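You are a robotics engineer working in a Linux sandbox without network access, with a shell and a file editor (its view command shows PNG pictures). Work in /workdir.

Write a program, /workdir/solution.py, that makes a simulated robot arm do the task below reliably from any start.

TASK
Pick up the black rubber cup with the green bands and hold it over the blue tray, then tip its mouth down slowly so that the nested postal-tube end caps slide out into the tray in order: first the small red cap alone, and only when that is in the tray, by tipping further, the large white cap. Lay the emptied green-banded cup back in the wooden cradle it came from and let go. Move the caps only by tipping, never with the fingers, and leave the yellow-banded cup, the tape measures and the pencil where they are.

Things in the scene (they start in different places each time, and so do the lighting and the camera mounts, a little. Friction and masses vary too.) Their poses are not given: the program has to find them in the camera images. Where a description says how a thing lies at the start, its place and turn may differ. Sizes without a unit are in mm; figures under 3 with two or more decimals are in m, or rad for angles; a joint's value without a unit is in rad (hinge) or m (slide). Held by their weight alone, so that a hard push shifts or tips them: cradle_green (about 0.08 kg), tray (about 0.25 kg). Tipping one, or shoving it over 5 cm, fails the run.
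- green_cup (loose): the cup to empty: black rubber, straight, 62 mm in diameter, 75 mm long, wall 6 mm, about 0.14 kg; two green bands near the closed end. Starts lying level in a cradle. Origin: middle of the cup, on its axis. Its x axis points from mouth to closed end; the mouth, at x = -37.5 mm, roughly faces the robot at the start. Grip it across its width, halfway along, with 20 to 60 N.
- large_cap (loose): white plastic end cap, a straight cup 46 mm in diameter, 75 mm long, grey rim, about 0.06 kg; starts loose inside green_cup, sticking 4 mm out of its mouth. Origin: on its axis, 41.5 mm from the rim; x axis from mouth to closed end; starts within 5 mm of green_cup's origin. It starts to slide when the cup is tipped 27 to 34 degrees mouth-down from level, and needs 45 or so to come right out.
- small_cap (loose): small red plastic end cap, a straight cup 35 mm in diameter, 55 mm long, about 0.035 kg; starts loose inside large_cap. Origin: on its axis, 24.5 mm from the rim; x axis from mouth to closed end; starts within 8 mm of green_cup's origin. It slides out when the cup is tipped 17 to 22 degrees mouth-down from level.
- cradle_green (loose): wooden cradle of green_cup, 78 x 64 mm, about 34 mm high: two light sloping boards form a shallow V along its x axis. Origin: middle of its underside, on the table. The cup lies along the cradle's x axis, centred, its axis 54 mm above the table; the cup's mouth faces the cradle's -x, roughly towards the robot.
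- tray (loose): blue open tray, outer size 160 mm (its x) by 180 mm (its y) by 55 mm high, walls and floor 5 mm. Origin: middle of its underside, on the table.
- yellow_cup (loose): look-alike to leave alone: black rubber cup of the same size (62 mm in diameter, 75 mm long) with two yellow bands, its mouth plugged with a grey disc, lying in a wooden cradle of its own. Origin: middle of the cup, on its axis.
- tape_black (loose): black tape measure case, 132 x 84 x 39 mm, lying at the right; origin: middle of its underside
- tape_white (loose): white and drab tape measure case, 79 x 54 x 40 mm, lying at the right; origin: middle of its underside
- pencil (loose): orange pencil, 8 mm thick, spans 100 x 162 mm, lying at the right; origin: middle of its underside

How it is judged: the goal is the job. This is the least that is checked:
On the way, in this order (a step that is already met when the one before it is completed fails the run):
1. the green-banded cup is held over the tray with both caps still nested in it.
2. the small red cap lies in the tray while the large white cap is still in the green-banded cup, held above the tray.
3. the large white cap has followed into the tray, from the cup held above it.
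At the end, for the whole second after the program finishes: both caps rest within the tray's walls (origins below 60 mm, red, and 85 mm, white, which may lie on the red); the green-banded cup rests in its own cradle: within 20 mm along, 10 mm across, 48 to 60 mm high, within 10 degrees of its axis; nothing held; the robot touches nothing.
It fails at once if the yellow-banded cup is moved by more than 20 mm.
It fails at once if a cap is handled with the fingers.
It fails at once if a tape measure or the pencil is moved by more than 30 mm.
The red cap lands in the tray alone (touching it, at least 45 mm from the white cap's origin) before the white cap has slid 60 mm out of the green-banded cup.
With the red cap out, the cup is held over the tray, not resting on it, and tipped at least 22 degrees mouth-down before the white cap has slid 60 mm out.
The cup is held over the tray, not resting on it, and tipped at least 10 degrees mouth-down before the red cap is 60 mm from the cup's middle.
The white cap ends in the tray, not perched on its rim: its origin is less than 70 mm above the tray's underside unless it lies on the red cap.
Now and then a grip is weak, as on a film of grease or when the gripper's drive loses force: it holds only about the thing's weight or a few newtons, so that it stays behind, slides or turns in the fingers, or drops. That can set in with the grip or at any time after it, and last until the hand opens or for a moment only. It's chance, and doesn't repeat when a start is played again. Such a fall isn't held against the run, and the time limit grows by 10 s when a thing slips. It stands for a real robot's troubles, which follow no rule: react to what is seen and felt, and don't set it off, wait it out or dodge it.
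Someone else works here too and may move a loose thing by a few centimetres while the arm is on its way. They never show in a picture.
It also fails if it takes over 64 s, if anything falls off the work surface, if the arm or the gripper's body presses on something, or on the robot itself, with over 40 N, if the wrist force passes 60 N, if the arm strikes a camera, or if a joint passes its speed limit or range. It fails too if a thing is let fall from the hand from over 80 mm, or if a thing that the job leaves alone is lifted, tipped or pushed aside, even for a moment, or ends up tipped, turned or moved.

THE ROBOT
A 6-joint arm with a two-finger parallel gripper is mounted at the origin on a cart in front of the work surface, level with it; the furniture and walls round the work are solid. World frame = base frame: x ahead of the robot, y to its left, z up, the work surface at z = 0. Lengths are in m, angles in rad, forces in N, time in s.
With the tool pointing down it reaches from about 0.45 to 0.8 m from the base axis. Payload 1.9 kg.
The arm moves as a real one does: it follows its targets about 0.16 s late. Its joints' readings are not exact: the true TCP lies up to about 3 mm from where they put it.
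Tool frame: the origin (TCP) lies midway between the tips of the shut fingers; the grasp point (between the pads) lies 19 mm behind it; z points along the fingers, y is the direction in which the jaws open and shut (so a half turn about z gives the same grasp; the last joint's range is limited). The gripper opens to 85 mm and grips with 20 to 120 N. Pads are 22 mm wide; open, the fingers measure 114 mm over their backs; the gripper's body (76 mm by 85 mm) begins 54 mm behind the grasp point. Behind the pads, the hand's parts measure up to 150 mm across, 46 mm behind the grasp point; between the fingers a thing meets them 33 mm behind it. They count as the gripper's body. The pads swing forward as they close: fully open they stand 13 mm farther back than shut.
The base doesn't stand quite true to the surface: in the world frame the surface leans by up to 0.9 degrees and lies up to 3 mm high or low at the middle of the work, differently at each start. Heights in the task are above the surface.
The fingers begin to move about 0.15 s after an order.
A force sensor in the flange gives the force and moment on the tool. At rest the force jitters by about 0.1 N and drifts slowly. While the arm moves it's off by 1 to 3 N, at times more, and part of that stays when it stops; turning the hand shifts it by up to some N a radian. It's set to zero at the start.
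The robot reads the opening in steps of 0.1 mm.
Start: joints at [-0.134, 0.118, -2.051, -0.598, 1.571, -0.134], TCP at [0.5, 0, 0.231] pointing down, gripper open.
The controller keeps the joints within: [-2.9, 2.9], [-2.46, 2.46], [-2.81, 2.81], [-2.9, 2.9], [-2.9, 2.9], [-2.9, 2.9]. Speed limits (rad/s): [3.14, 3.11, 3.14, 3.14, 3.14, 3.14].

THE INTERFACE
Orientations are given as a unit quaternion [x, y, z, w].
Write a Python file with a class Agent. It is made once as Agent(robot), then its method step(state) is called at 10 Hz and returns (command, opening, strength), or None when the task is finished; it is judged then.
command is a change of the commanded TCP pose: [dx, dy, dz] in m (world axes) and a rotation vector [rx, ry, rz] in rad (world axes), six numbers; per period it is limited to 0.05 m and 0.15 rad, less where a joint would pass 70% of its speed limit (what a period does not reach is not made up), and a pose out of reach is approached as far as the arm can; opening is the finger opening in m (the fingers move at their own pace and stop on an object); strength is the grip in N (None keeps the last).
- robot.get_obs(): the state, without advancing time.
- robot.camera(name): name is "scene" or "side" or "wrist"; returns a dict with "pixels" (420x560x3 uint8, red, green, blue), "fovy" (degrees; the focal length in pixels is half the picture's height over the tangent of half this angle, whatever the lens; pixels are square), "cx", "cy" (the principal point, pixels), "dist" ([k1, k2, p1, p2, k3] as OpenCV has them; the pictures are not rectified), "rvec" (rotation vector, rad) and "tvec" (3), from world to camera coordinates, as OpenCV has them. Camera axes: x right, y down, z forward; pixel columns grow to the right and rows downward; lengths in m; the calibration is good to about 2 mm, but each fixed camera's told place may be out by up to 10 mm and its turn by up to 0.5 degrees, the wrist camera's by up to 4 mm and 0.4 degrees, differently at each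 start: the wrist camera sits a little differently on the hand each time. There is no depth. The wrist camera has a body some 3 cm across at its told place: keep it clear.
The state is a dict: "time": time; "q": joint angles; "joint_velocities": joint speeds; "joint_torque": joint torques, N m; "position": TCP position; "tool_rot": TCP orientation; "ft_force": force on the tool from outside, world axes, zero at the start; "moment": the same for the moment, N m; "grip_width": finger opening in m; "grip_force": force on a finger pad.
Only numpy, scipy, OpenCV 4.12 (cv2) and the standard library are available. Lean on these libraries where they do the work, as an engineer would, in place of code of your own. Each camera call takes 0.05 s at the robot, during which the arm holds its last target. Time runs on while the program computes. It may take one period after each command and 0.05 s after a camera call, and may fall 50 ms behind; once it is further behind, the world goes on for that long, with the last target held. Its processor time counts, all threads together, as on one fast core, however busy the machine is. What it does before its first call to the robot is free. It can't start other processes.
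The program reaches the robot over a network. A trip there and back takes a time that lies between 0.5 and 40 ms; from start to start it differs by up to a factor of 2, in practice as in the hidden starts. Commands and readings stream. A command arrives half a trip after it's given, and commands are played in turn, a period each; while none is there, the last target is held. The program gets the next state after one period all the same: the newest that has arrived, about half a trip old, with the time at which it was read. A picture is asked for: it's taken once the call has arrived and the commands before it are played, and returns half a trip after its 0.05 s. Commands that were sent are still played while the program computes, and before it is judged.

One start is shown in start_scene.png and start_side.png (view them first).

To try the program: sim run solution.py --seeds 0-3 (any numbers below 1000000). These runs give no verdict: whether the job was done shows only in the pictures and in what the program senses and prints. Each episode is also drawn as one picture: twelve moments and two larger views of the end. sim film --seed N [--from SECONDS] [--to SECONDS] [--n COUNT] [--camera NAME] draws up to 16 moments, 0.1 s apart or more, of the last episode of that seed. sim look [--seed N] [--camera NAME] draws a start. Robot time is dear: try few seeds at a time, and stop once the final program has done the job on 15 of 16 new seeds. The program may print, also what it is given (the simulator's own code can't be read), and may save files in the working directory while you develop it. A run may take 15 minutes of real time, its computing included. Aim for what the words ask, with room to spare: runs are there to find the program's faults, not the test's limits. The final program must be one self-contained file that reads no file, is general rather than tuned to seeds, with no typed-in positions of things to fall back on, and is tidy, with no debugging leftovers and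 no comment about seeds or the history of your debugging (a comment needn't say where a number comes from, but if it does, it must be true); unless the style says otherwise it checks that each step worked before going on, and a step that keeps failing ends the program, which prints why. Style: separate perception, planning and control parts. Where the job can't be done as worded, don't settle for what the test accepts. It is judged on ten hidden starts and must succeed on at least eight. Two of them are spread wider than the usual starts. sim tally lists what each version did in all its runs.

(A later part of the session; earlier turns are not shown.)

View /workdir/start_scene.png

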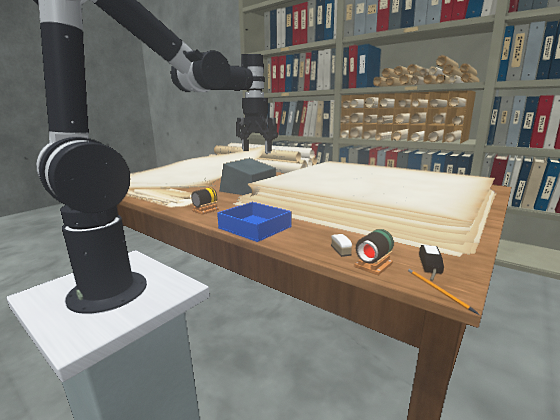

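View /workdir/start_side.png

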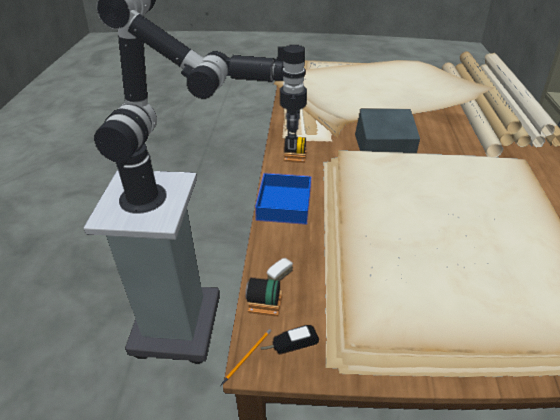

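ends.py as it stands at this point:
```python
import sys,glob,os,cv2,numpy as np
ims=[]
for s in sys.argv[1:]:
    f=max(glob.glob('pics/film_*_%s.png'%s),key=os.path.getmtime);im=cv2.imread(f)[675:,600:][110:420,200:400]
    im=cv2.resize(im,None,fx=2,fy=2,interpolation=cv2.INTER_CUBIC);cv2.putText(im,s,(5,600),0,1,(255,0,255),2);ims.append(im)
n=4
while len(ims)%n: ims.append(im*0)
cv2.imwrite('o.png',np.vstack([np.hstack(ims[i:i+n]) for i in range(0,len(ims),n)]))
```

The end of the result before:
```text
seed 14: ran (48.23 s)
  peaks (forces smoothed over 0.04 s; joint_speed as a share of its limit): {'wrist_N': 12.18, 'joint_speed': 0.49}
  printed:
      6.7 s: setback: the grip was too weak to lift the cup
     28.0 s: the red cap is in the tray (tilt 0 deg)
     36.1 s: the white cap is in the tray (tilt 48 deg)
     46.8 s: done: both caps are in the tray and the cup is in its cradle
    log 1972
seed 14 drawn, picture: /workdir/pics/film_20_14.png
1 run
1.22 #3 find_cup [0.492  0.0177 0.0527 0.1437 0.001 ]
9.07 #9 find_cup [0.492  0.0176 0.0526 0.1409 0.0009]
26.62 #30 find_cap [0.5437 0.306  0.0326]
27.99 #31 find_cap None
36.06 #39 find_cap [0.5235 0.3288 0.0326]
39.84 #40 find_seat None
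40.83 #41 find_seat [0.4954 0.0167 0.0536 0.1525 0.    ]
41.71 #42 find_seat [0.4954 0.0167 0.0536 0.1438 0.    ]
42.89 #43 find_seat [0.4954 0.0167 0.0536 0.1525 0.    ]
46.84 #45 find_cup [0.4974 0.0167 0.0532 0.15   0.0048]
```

```bash
cd /workdir; cat > ends.py <<'E'
import sys,glob,os,cv2,numpy as np
ims=[]
for s in sys.argv[1:]:
    f=cv2.imread(max(glob.glob('pics/film_*_%s.png'%s),key=os.path.getmtime))
    im=np.vstack([cv2.resize(f[675:,600:][110:420,180:420],None,fx=2,fy=2,interpolation=2),cv2.resize(f[450:675,900:][80:165,85:245],None,fx=3,fy=3,interpolation=2)])
    cv2.putText(im,s,(5,600),0,1,(255,0,255),2);ims.append(im)
n=4
while len(ims)%n: ims.append(im*0)
cv2.imwrite('o.png',np.vstack([np.hstack(ims[i:i+n]) for i in range(0,len(ims),n)]))
E
sim run solution.py --seeds 1000-1007 | grep -v drawn; python3 ends.py $(seq 1000 1007)
```

View /workdir/o.png

```text
seed 1000: ran (33.55 s)
  peaks (forces smoothed over 0.04 s; joint_speed as a share of its limit): {'wrist_N': 12.71, 'joint_speed': 0.36}; upsets: ['tray was moved 30 mm at 8.5 s']
  printed:
     16.0 s: the red cap is in the tray (tilt 22 deg)
     23.1 s: the white cap is in the tray (tilt 48 deg)
     32.2 s: done: both caps are in the tray and the cup is in its cradle
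seed 1001: ran (30.5 s)
  peaks (forces smoothed over 0.04 s; joint_speed as a share of its limit): {'wrist_N': 7.35, 'joint_speed': 0.33}; upsets: ['tray was moved 31 mm at 8.5 s']
  printed:
     13.8 s: the red cap is in the tray (tilt 18 deg)
     20.6 s: the white cap is in the tray (tilt 48 deg)
     29.1 s: done: both caps are in the tray and the cup is in its cradle
seed 1002: ran (30.72 s)
  peaks (forces smoothed over 0.04 s; joint_speed as a share of its limit): {'wrist_N': 14.21, 'joint_speed': 0.34}
  printed:
     13.9 s: the red cap is in the tray (tilt 20 deg)
     20.7 s: the white cap is in the tray (tilt 48 deg)
     29.3 s: done: both caps are in the tray and the cup is in its cradle
seed 1003: ran (32.91 s)
  peaks (forces smoothed over 0.04 s; joint_speed as a share of its limit): {'wrist_N': 9.78, 'joint_speed': 0.32}; upsets: ['tray was moved 34 mm at 0.9 s']
  printed:
     15.9 s: the red cap is in the tray (tilt 22 deg)
     22.9 s: the white cap is in the tray (tilt 48 deg)
     31.5 s: done: both caps are in the tray and the cup is in its cradle
seed 1004: ran (31.44 s)
  peaks (forces smoothed over 0.04 s; joint_speed as a share of its limit): {'wrist_N': 12.88, 'joint_speed': 0.32}; upsets: ['tray was moved 32 mm at 0.8 s']
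  printed:
     14.9 s: the red cap is in the tray (tilt 22 deg)
     21.8 s: the white cap is in the tray (tilt 48 deg)
     30.0 s: done: both caps are in the tray and the cup is in its cradle
seed 1005: ran (29.88 s)
  peaks (forces smoothed over 0.04 s; joint_speed as a share of its limit): {'wrist_N': 9.73, 'joint_speed': 0.33}
  printed:
     13.1 s: the red cap is in the tray (tilt 18 deg)
     20.1 s: the white cap is in the tray (tilt 48 deg)
     28.5 s: done: both caps are in the tray and the cup is in its cradle
seed 1006: ran (30.08 s)
  peaks (forces smoothed over 0.04 s; joint_speed as a share of its limit): {'wrist_N': 11.28, 'joint_speed': 0.52}; upsets: ['tray was moved 27 mm at 0.8 s']
  printed:
     13.4 s: the red cap is in the tray (tilt 18 deg)
     20.4 s: the white cap is in the tray (tilt 48 deg)
     28.7 s: done: both caps are in the tray and the cup is in its cradle
seed 1007: ran (31.62 s)
  peaks (forces smoothed over 0.04 s; joint_speed as a share of its limit): {'wrist_N': 9.0, 'joint_speed': 0.51}; upsets: ['tray was moved 19 mm at 1.4 s']
  printed:
     14.7 s: the red cap is in the tray (tilt 22 deg)
     21.6 s: the white cap is in the tray (tilt 48 deg)
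     30.2 s: done: both caps are in the tray and the cup is in its cradle
8 run
```

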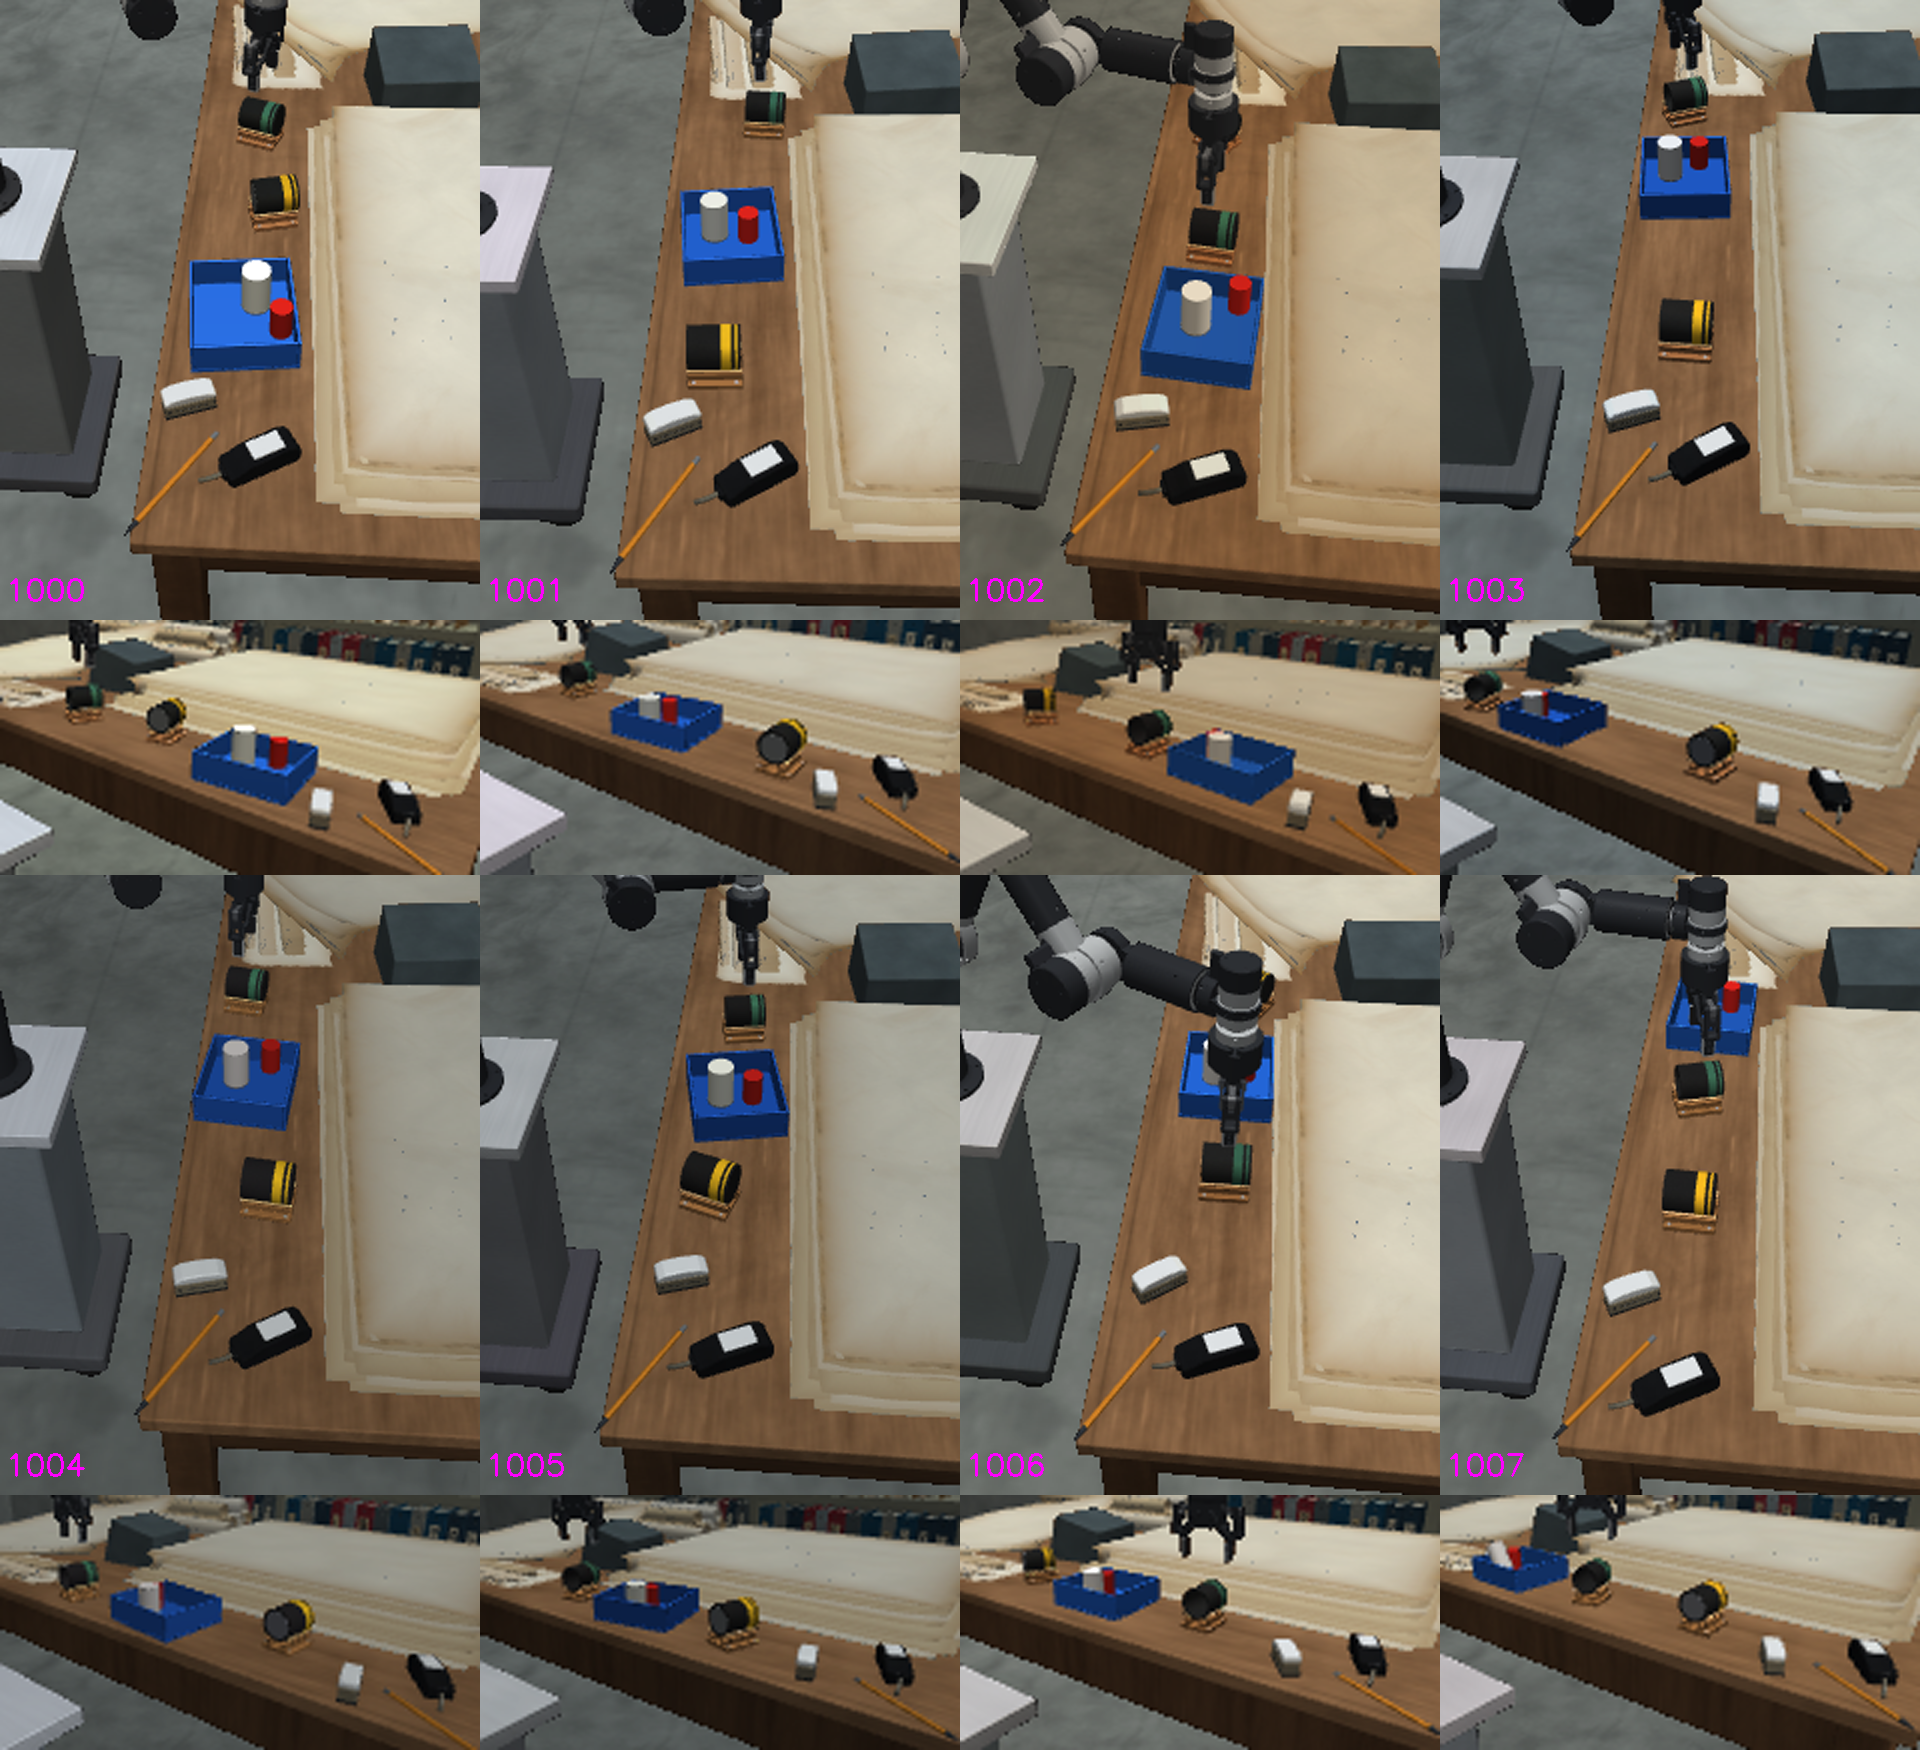

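```bash
cd /workdir; for c in side scene; do sim film --seed 1007 --from 19 --to 23.5 --n 4 --camera $c; done > f.txt; python3 - <<'E'
import cv2,numpy as np
ims=[cv2.imread(l.split()[-1]) for l in open('f.txt')];print(ims[0].shape)
cv2.imwrite('o1.png',cv2.resize(np.vstack(ims),None,fx=1.7,fy=1.7,interpolation=2))
E
sim run solution.py --seeds 1008-1015 | grep -v drawn; python3 ends.py $(seq 1008 1015); sim tally
```

View /workdir/o1.png

View /workdir/o.png

```text
(900, 1200, 3)
seed 1008: ran (31.31 s)
  peaks (forces smoothed over 0.04 s; joint_speed as a share of its limit): {'wrist_N': 11.18, 'joint_speed': 0.31}; upsets: ['tray was moved 19 mm at 0.7 s']
  printed:
     14.3 s: the red cap is in the tray (tilt 20 deg)
     21.2 s: the white cap is in the tray (tilt 48 deg)
     29.9 s: done: both caps are in the tray and the cup is in its cradle
seed 1009: ran (30.11 s)
  peaks (forces smoothed over 0.04 s; joint_speed as a share of its limit): {'wrist_N': 18.49, 'joint_speed': 0.33}; upsets: ['tray was moved 32 mm at 0.8 s']
  printed:
     13.6 s: the red cap is in the tray (tilt 20 deg)
     20.6 s: the white cap is in the tray (tilt 48 deg)
     28.7 s: done: both caps are in the tray and the cup is in its cradle
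seed 1010: ran (32.09 s)
  peaks (forces smoothed over 0.04 s; joint_speed as a share of its limit): {'wrist_N': 10.8, 'joint_speed': 0.33}
  printed:
     14.8 s: the red cap is in the tray (tilt 20 deg)
     21.7 s: the white cap is in the tray (tilt 48 deg)
     30.7 s: done: both caps are in the tray and the cup is in its cradle
seed 1011: ran (32.47 s, 0.41 s of it while the program computed)
  peaks (forces smoothed over 0.04 s; joint_speed as a share of its limit): {'wrist_N': 12.82, 'joint_speed': 0.33}; upsets: ['tray was moved 32 mm at 8.4 s']
  printed:
     15.2 s: the red cap is in the tray (tilt 20 deg)
     21.9 s: the white cap is in the tray (tilt 48 deg)
     31.1 s: done: both caps are in the tray and the cup is in its cradle
seed 1012: ran (32.75 s)
  peaks (forces smoothed over 0.04 s; joint_speed as a share of its limit): {'wrist_N': 11.38, 'joint_speed': 0.52}
  printed:
     15.2 s: the red cap is in the tray (tilt 20 deg)
     22.3 s: the white cap is in the tray (tilt 48 deg)
     31.3 s: stopped: the caps are in the tray, but the red one did not land alone
seed 1013: ran (29.15 s)
  peaks (forces smoothed over 0.04 s; joint_speed as a share of its limit): {'wrist_N': 16.25, 'joint_speed': 0.55}; upsets: ['tray was moved 30 mm at 6.9 s']
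  printed:
     12.8 s: the red cap is in the tray (tilt 20 deg)
     19.8 s: the white cap is in the tray (tilt 48 deg)
     27.8 s: done: both caps are in the tray and the cup is in its cradle
seed 1014: ran (30.83 s)
  peaks (forces smoothed over 0.04 s; joint_speed as a share of its limit): {'wrist_N': 13.05, 'joint_speed': 0.5}
  printed:
     14.1 s: the red cap is in the tray (tilt 20 deg)
     21.1 s: the white cap is in the tray (tilt 48 deg)
     29.4 s: done: both caps are in the tray and the cup is in its cradle
seed 1015: ran (33.87 s, 0.4 s of it while the program computed)
  peaks (forces smoothed over 0.04 s; joint_speed as a share of its limit): {'wrist_N': 8.71, 'joint_speed': 0.44}; upsets: ['tray was moved 29 mm at 9.5 s']
  printed:
     16.1 s: the red cap is in the tray (tilt 20 deg)
     22.9 s: the white cap is in the tray (tilt 48 deg)
     32.5 s: done: both caps are in the tray and the cup is in its cradle
8 run
version 1, probe.py: 2 runs, on seeds 0-1; peak wrist force 0 N, highest fall 0 mm, largest shift of a thing to be left alone 0 mm
version 2, probe.py: 1 runs, on seeds 6; peak wrist force 10 N, highest fall 27 mm, largest shift of a thing to be left alone 0 mm
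version 3, dev.py: 4 runs, on seeds 0-3; peak wrist force 22 N, highest fall 37 mm, largest shift of a thing to be left alone 0 mm
version 4, dev.py: 8 runs, on seeds 2,4-5,7-11; peak wrist force 15 N, highest fall 39 mm, largest shift of a thing to be left alone 0 mm
version 5, dev.py: 1 runs, on seeds 9; peak wrist force 9 N, highest fall 63 mm, largest shift of a thing to be left alone 0 mm
version 6, dev.py: 1 runs, on seeds 4; peak wrist force 10 N, highest fall 42 mm, largest shift of a thing to be left alone 0 mm
version 7, dev.py: 1 runs, on seeds 9; peak wrist force 7 N, highest fall 634 mm, largest shift of a thing to be left alone 0 mm
version 8, dev.py: 1 runs, on seeds 14; peak wrist force 13 N, highest fall 39 mm, largest shift of a thing to be left alone 0 mm
version 9, dev.py: 1 runs, on seeds 14; peak wrist force 12 N, highest fall 39 mm, largest shift of a thing to be left alone 0 mm
version 10, solution.py as it stands: 16 runs, on seeds 1000-1015; peak wrist force 18 N, highest fall 43 mm, largest shift of a thing to be left alone 0 mm
```

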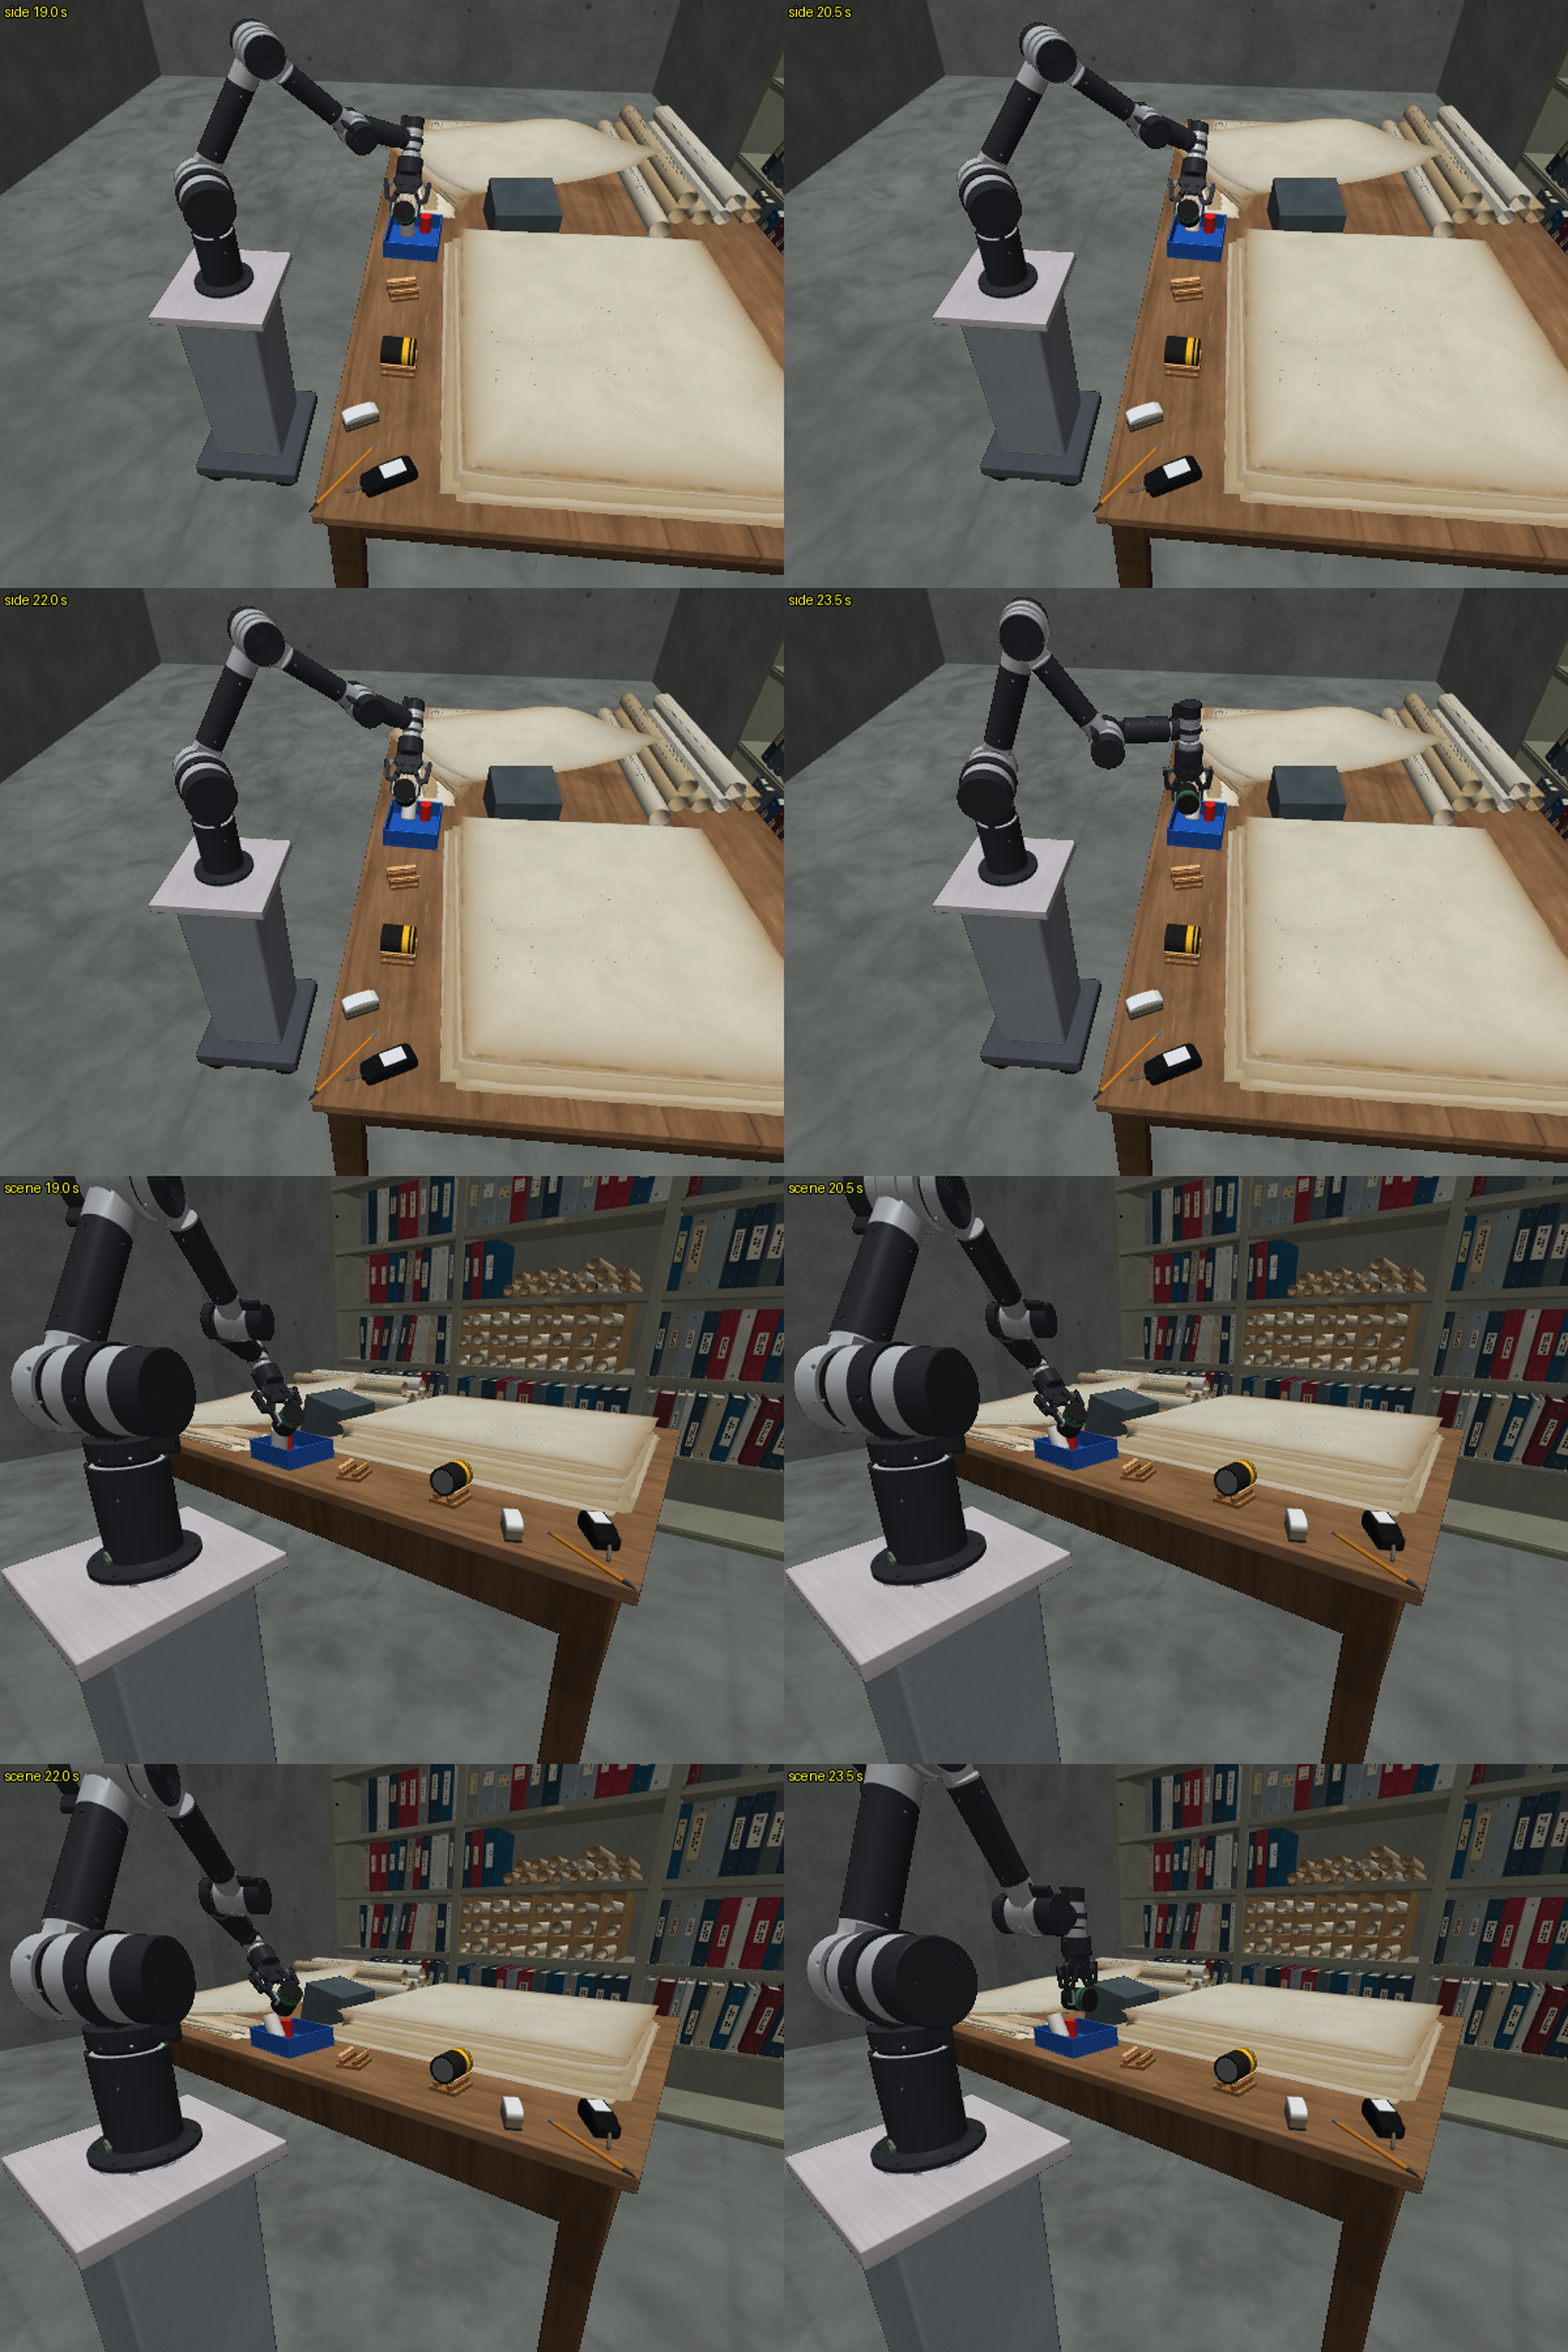

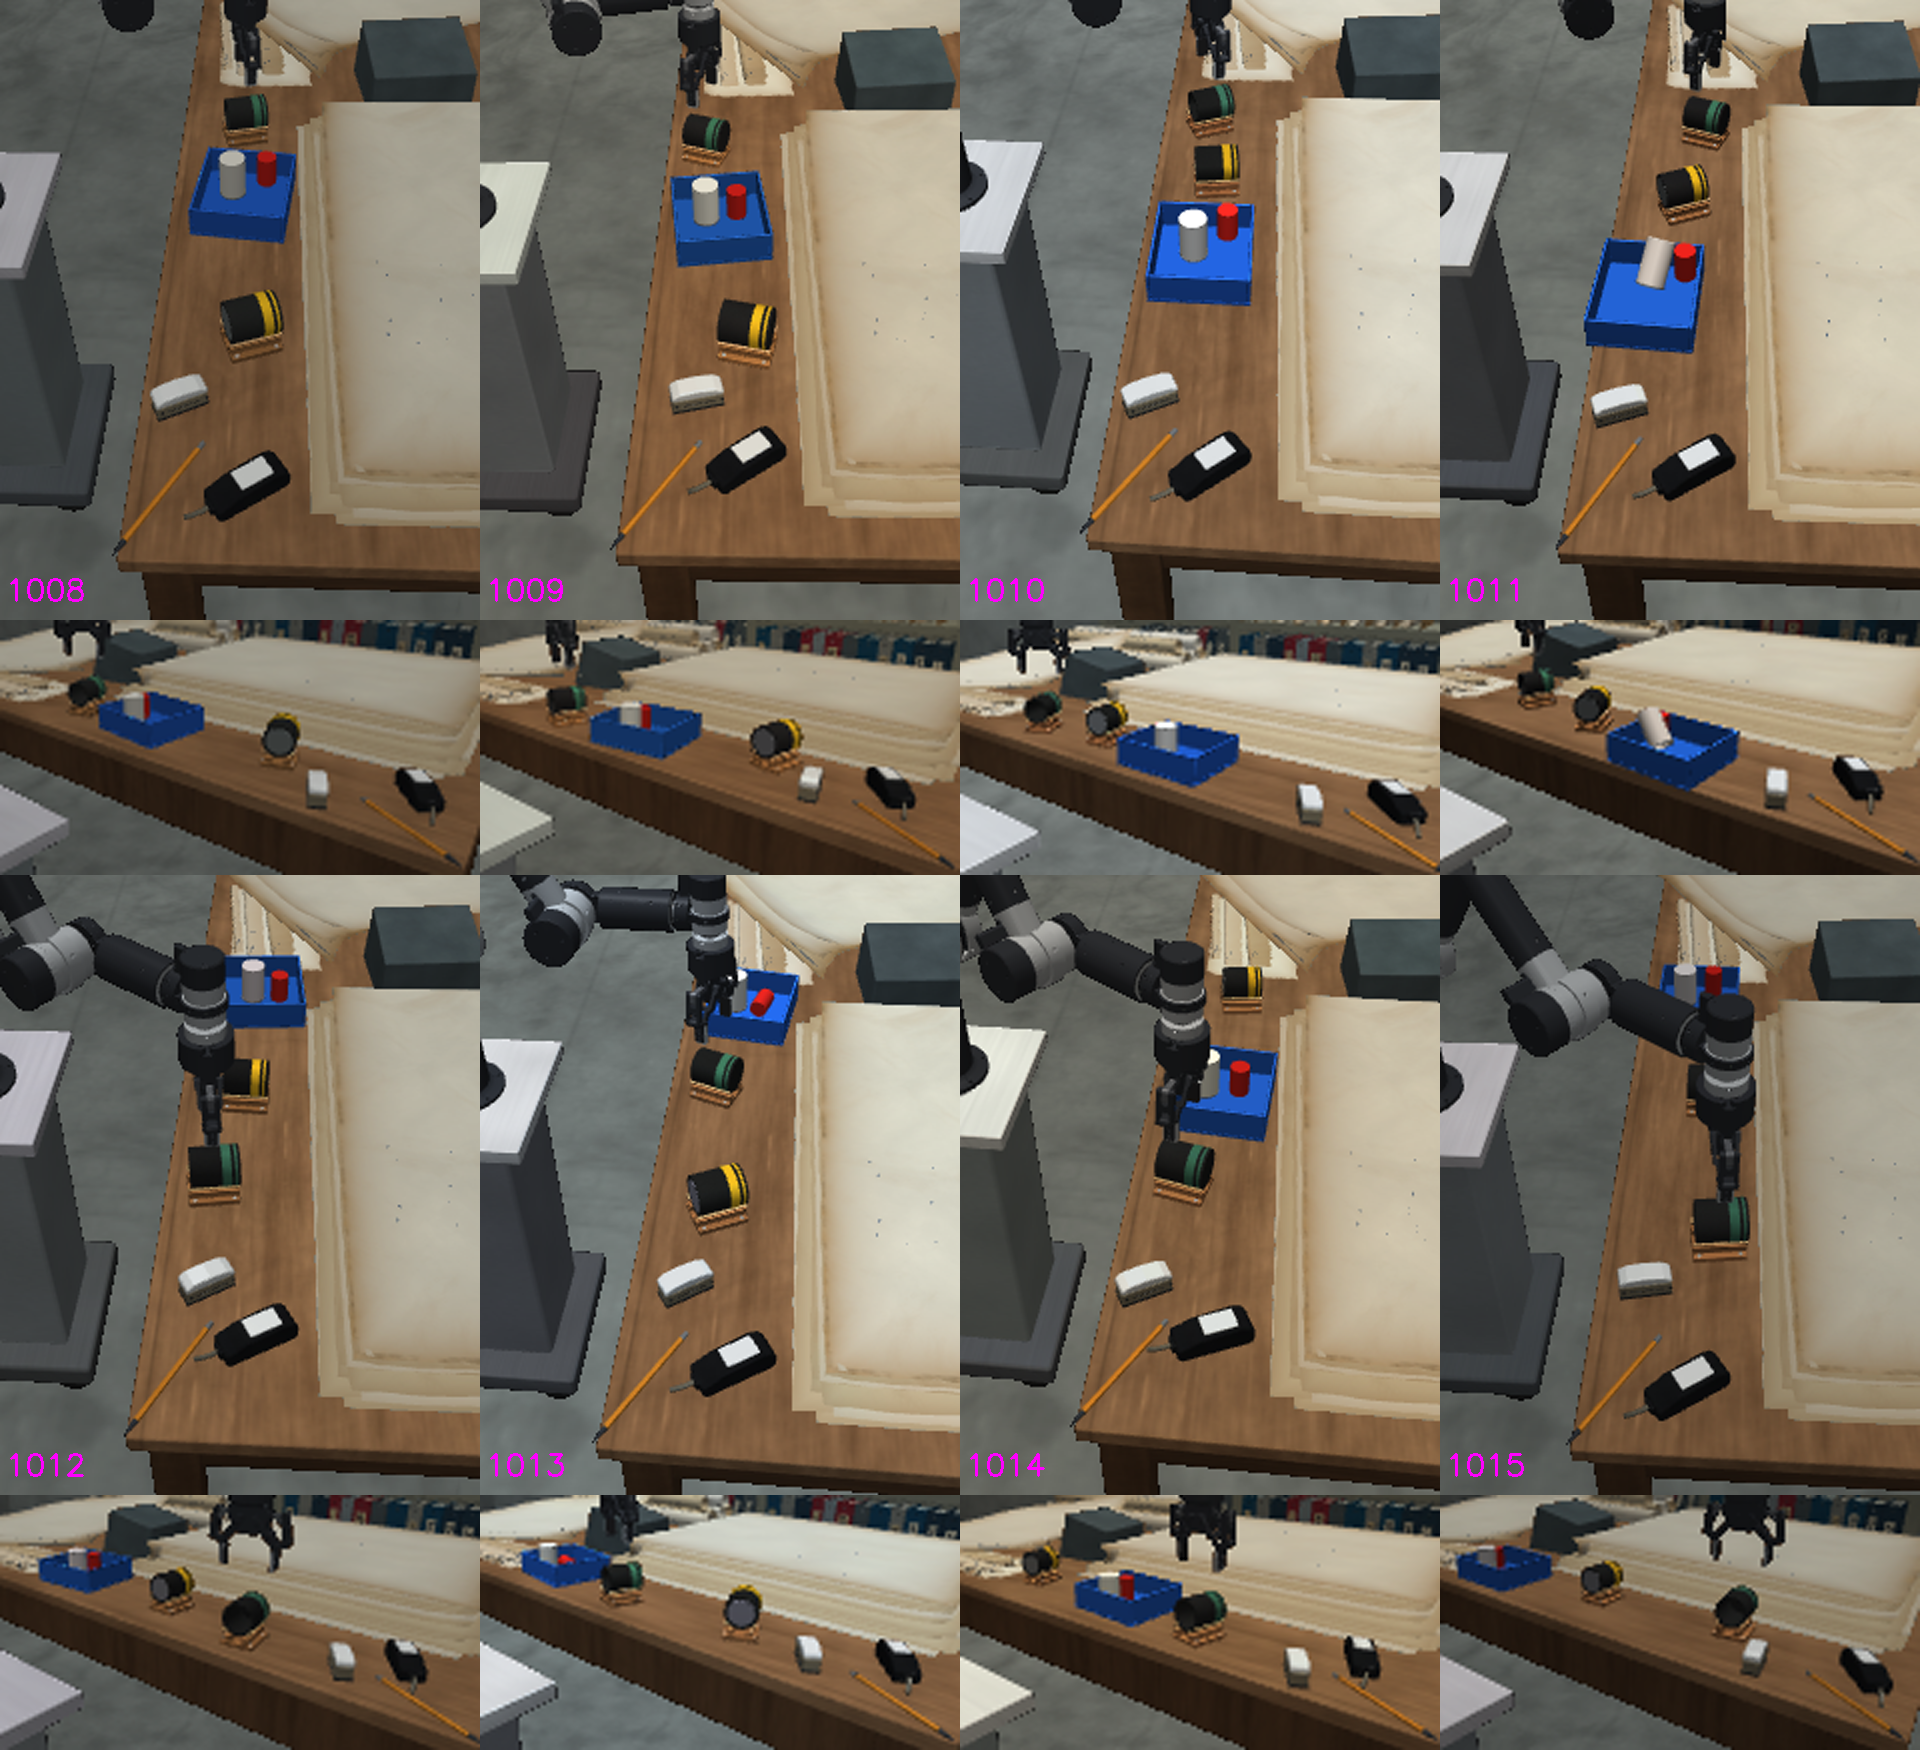

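```bash
cd /workdir; for c in side scene; do sim film --seed 1012 --from 15.2 --to 21.2 --n 4 --camera $c; done > f.txt; python3 - <<'E'
import cv2,numpy as np
a,b=[cv2.imread(l.split()[-1]) for l in open('f.txt')]
def row(im,y,x): return np.hstack([im[r+y:r+y+130,c+x:c+x+130] for r in (0,450) for c in (0,600)])
cv2.imwrite('o1.png',cv2.resize(np.vstack([row(a,100,250),row(b,130,150)]),None,fx=3.5,fy=3.5,interpolation=2))
E
grep -nE 'open\(|pickle|seed|^import|^from' solution.py; wc -l solution.py
```

View /workdir/o1.png

```text
7:from copy import copy
8:from functools import cached_property
10:import cv2
11:import numpy as np
12:from scipy.ndimage import map_coordinates
13:from scipy.optimize import least_squares
14:from scipy.spatial.transform import Rotation
924 solution.py
```

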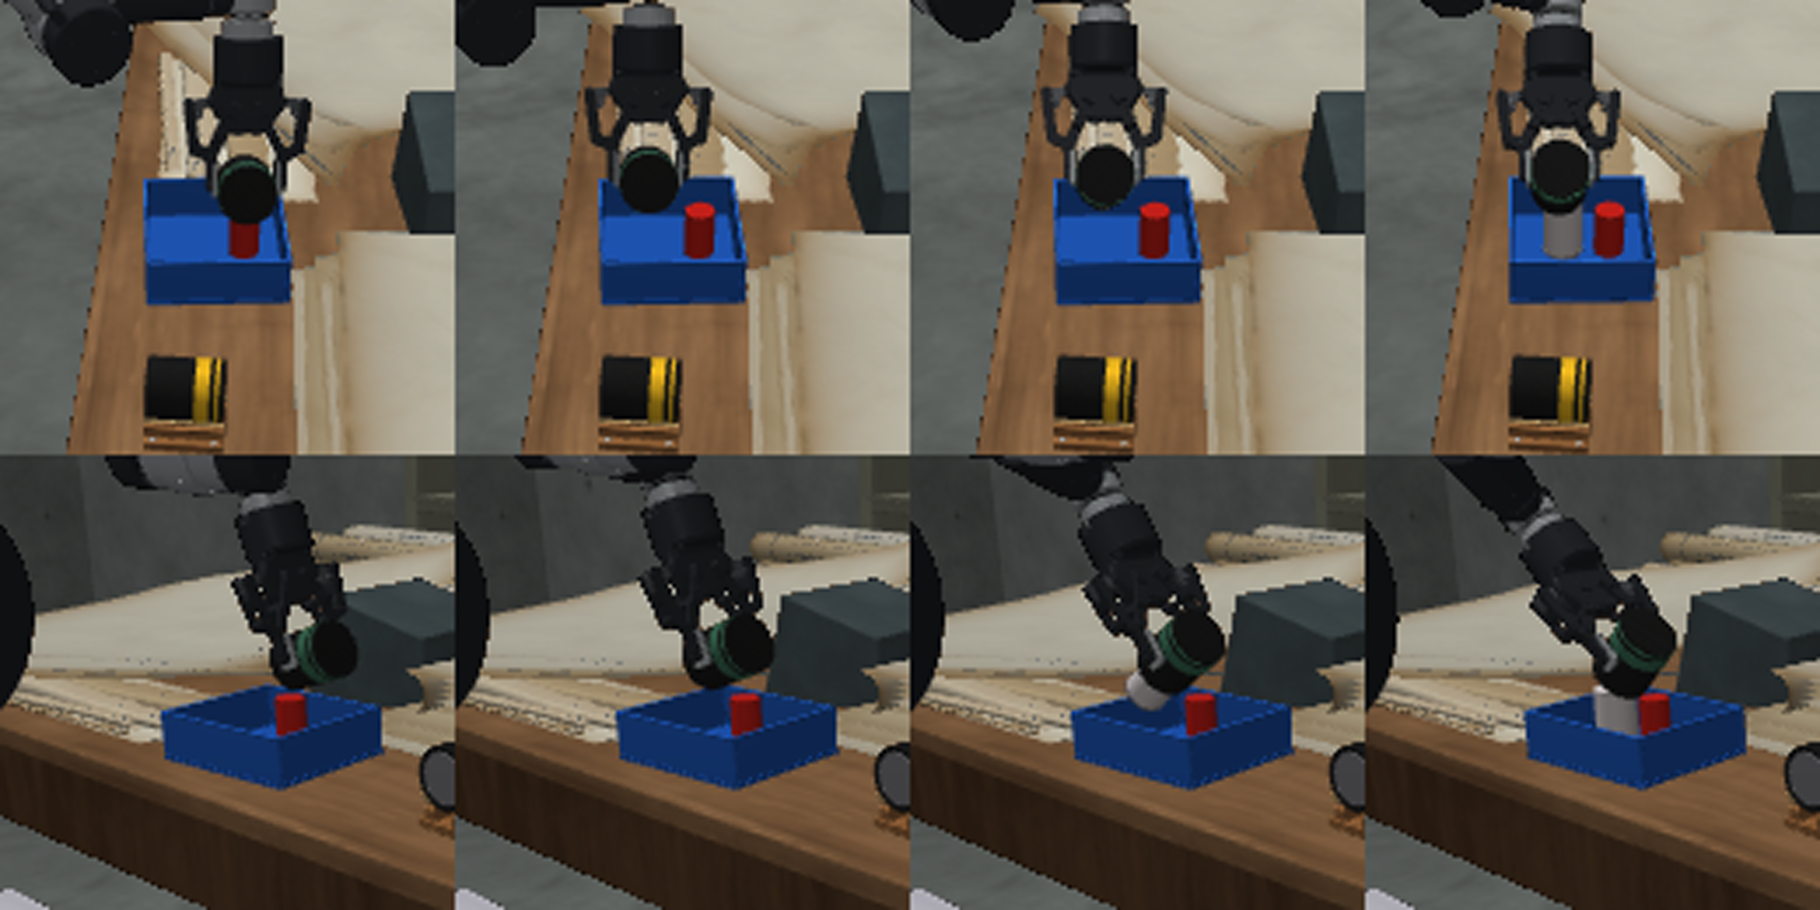

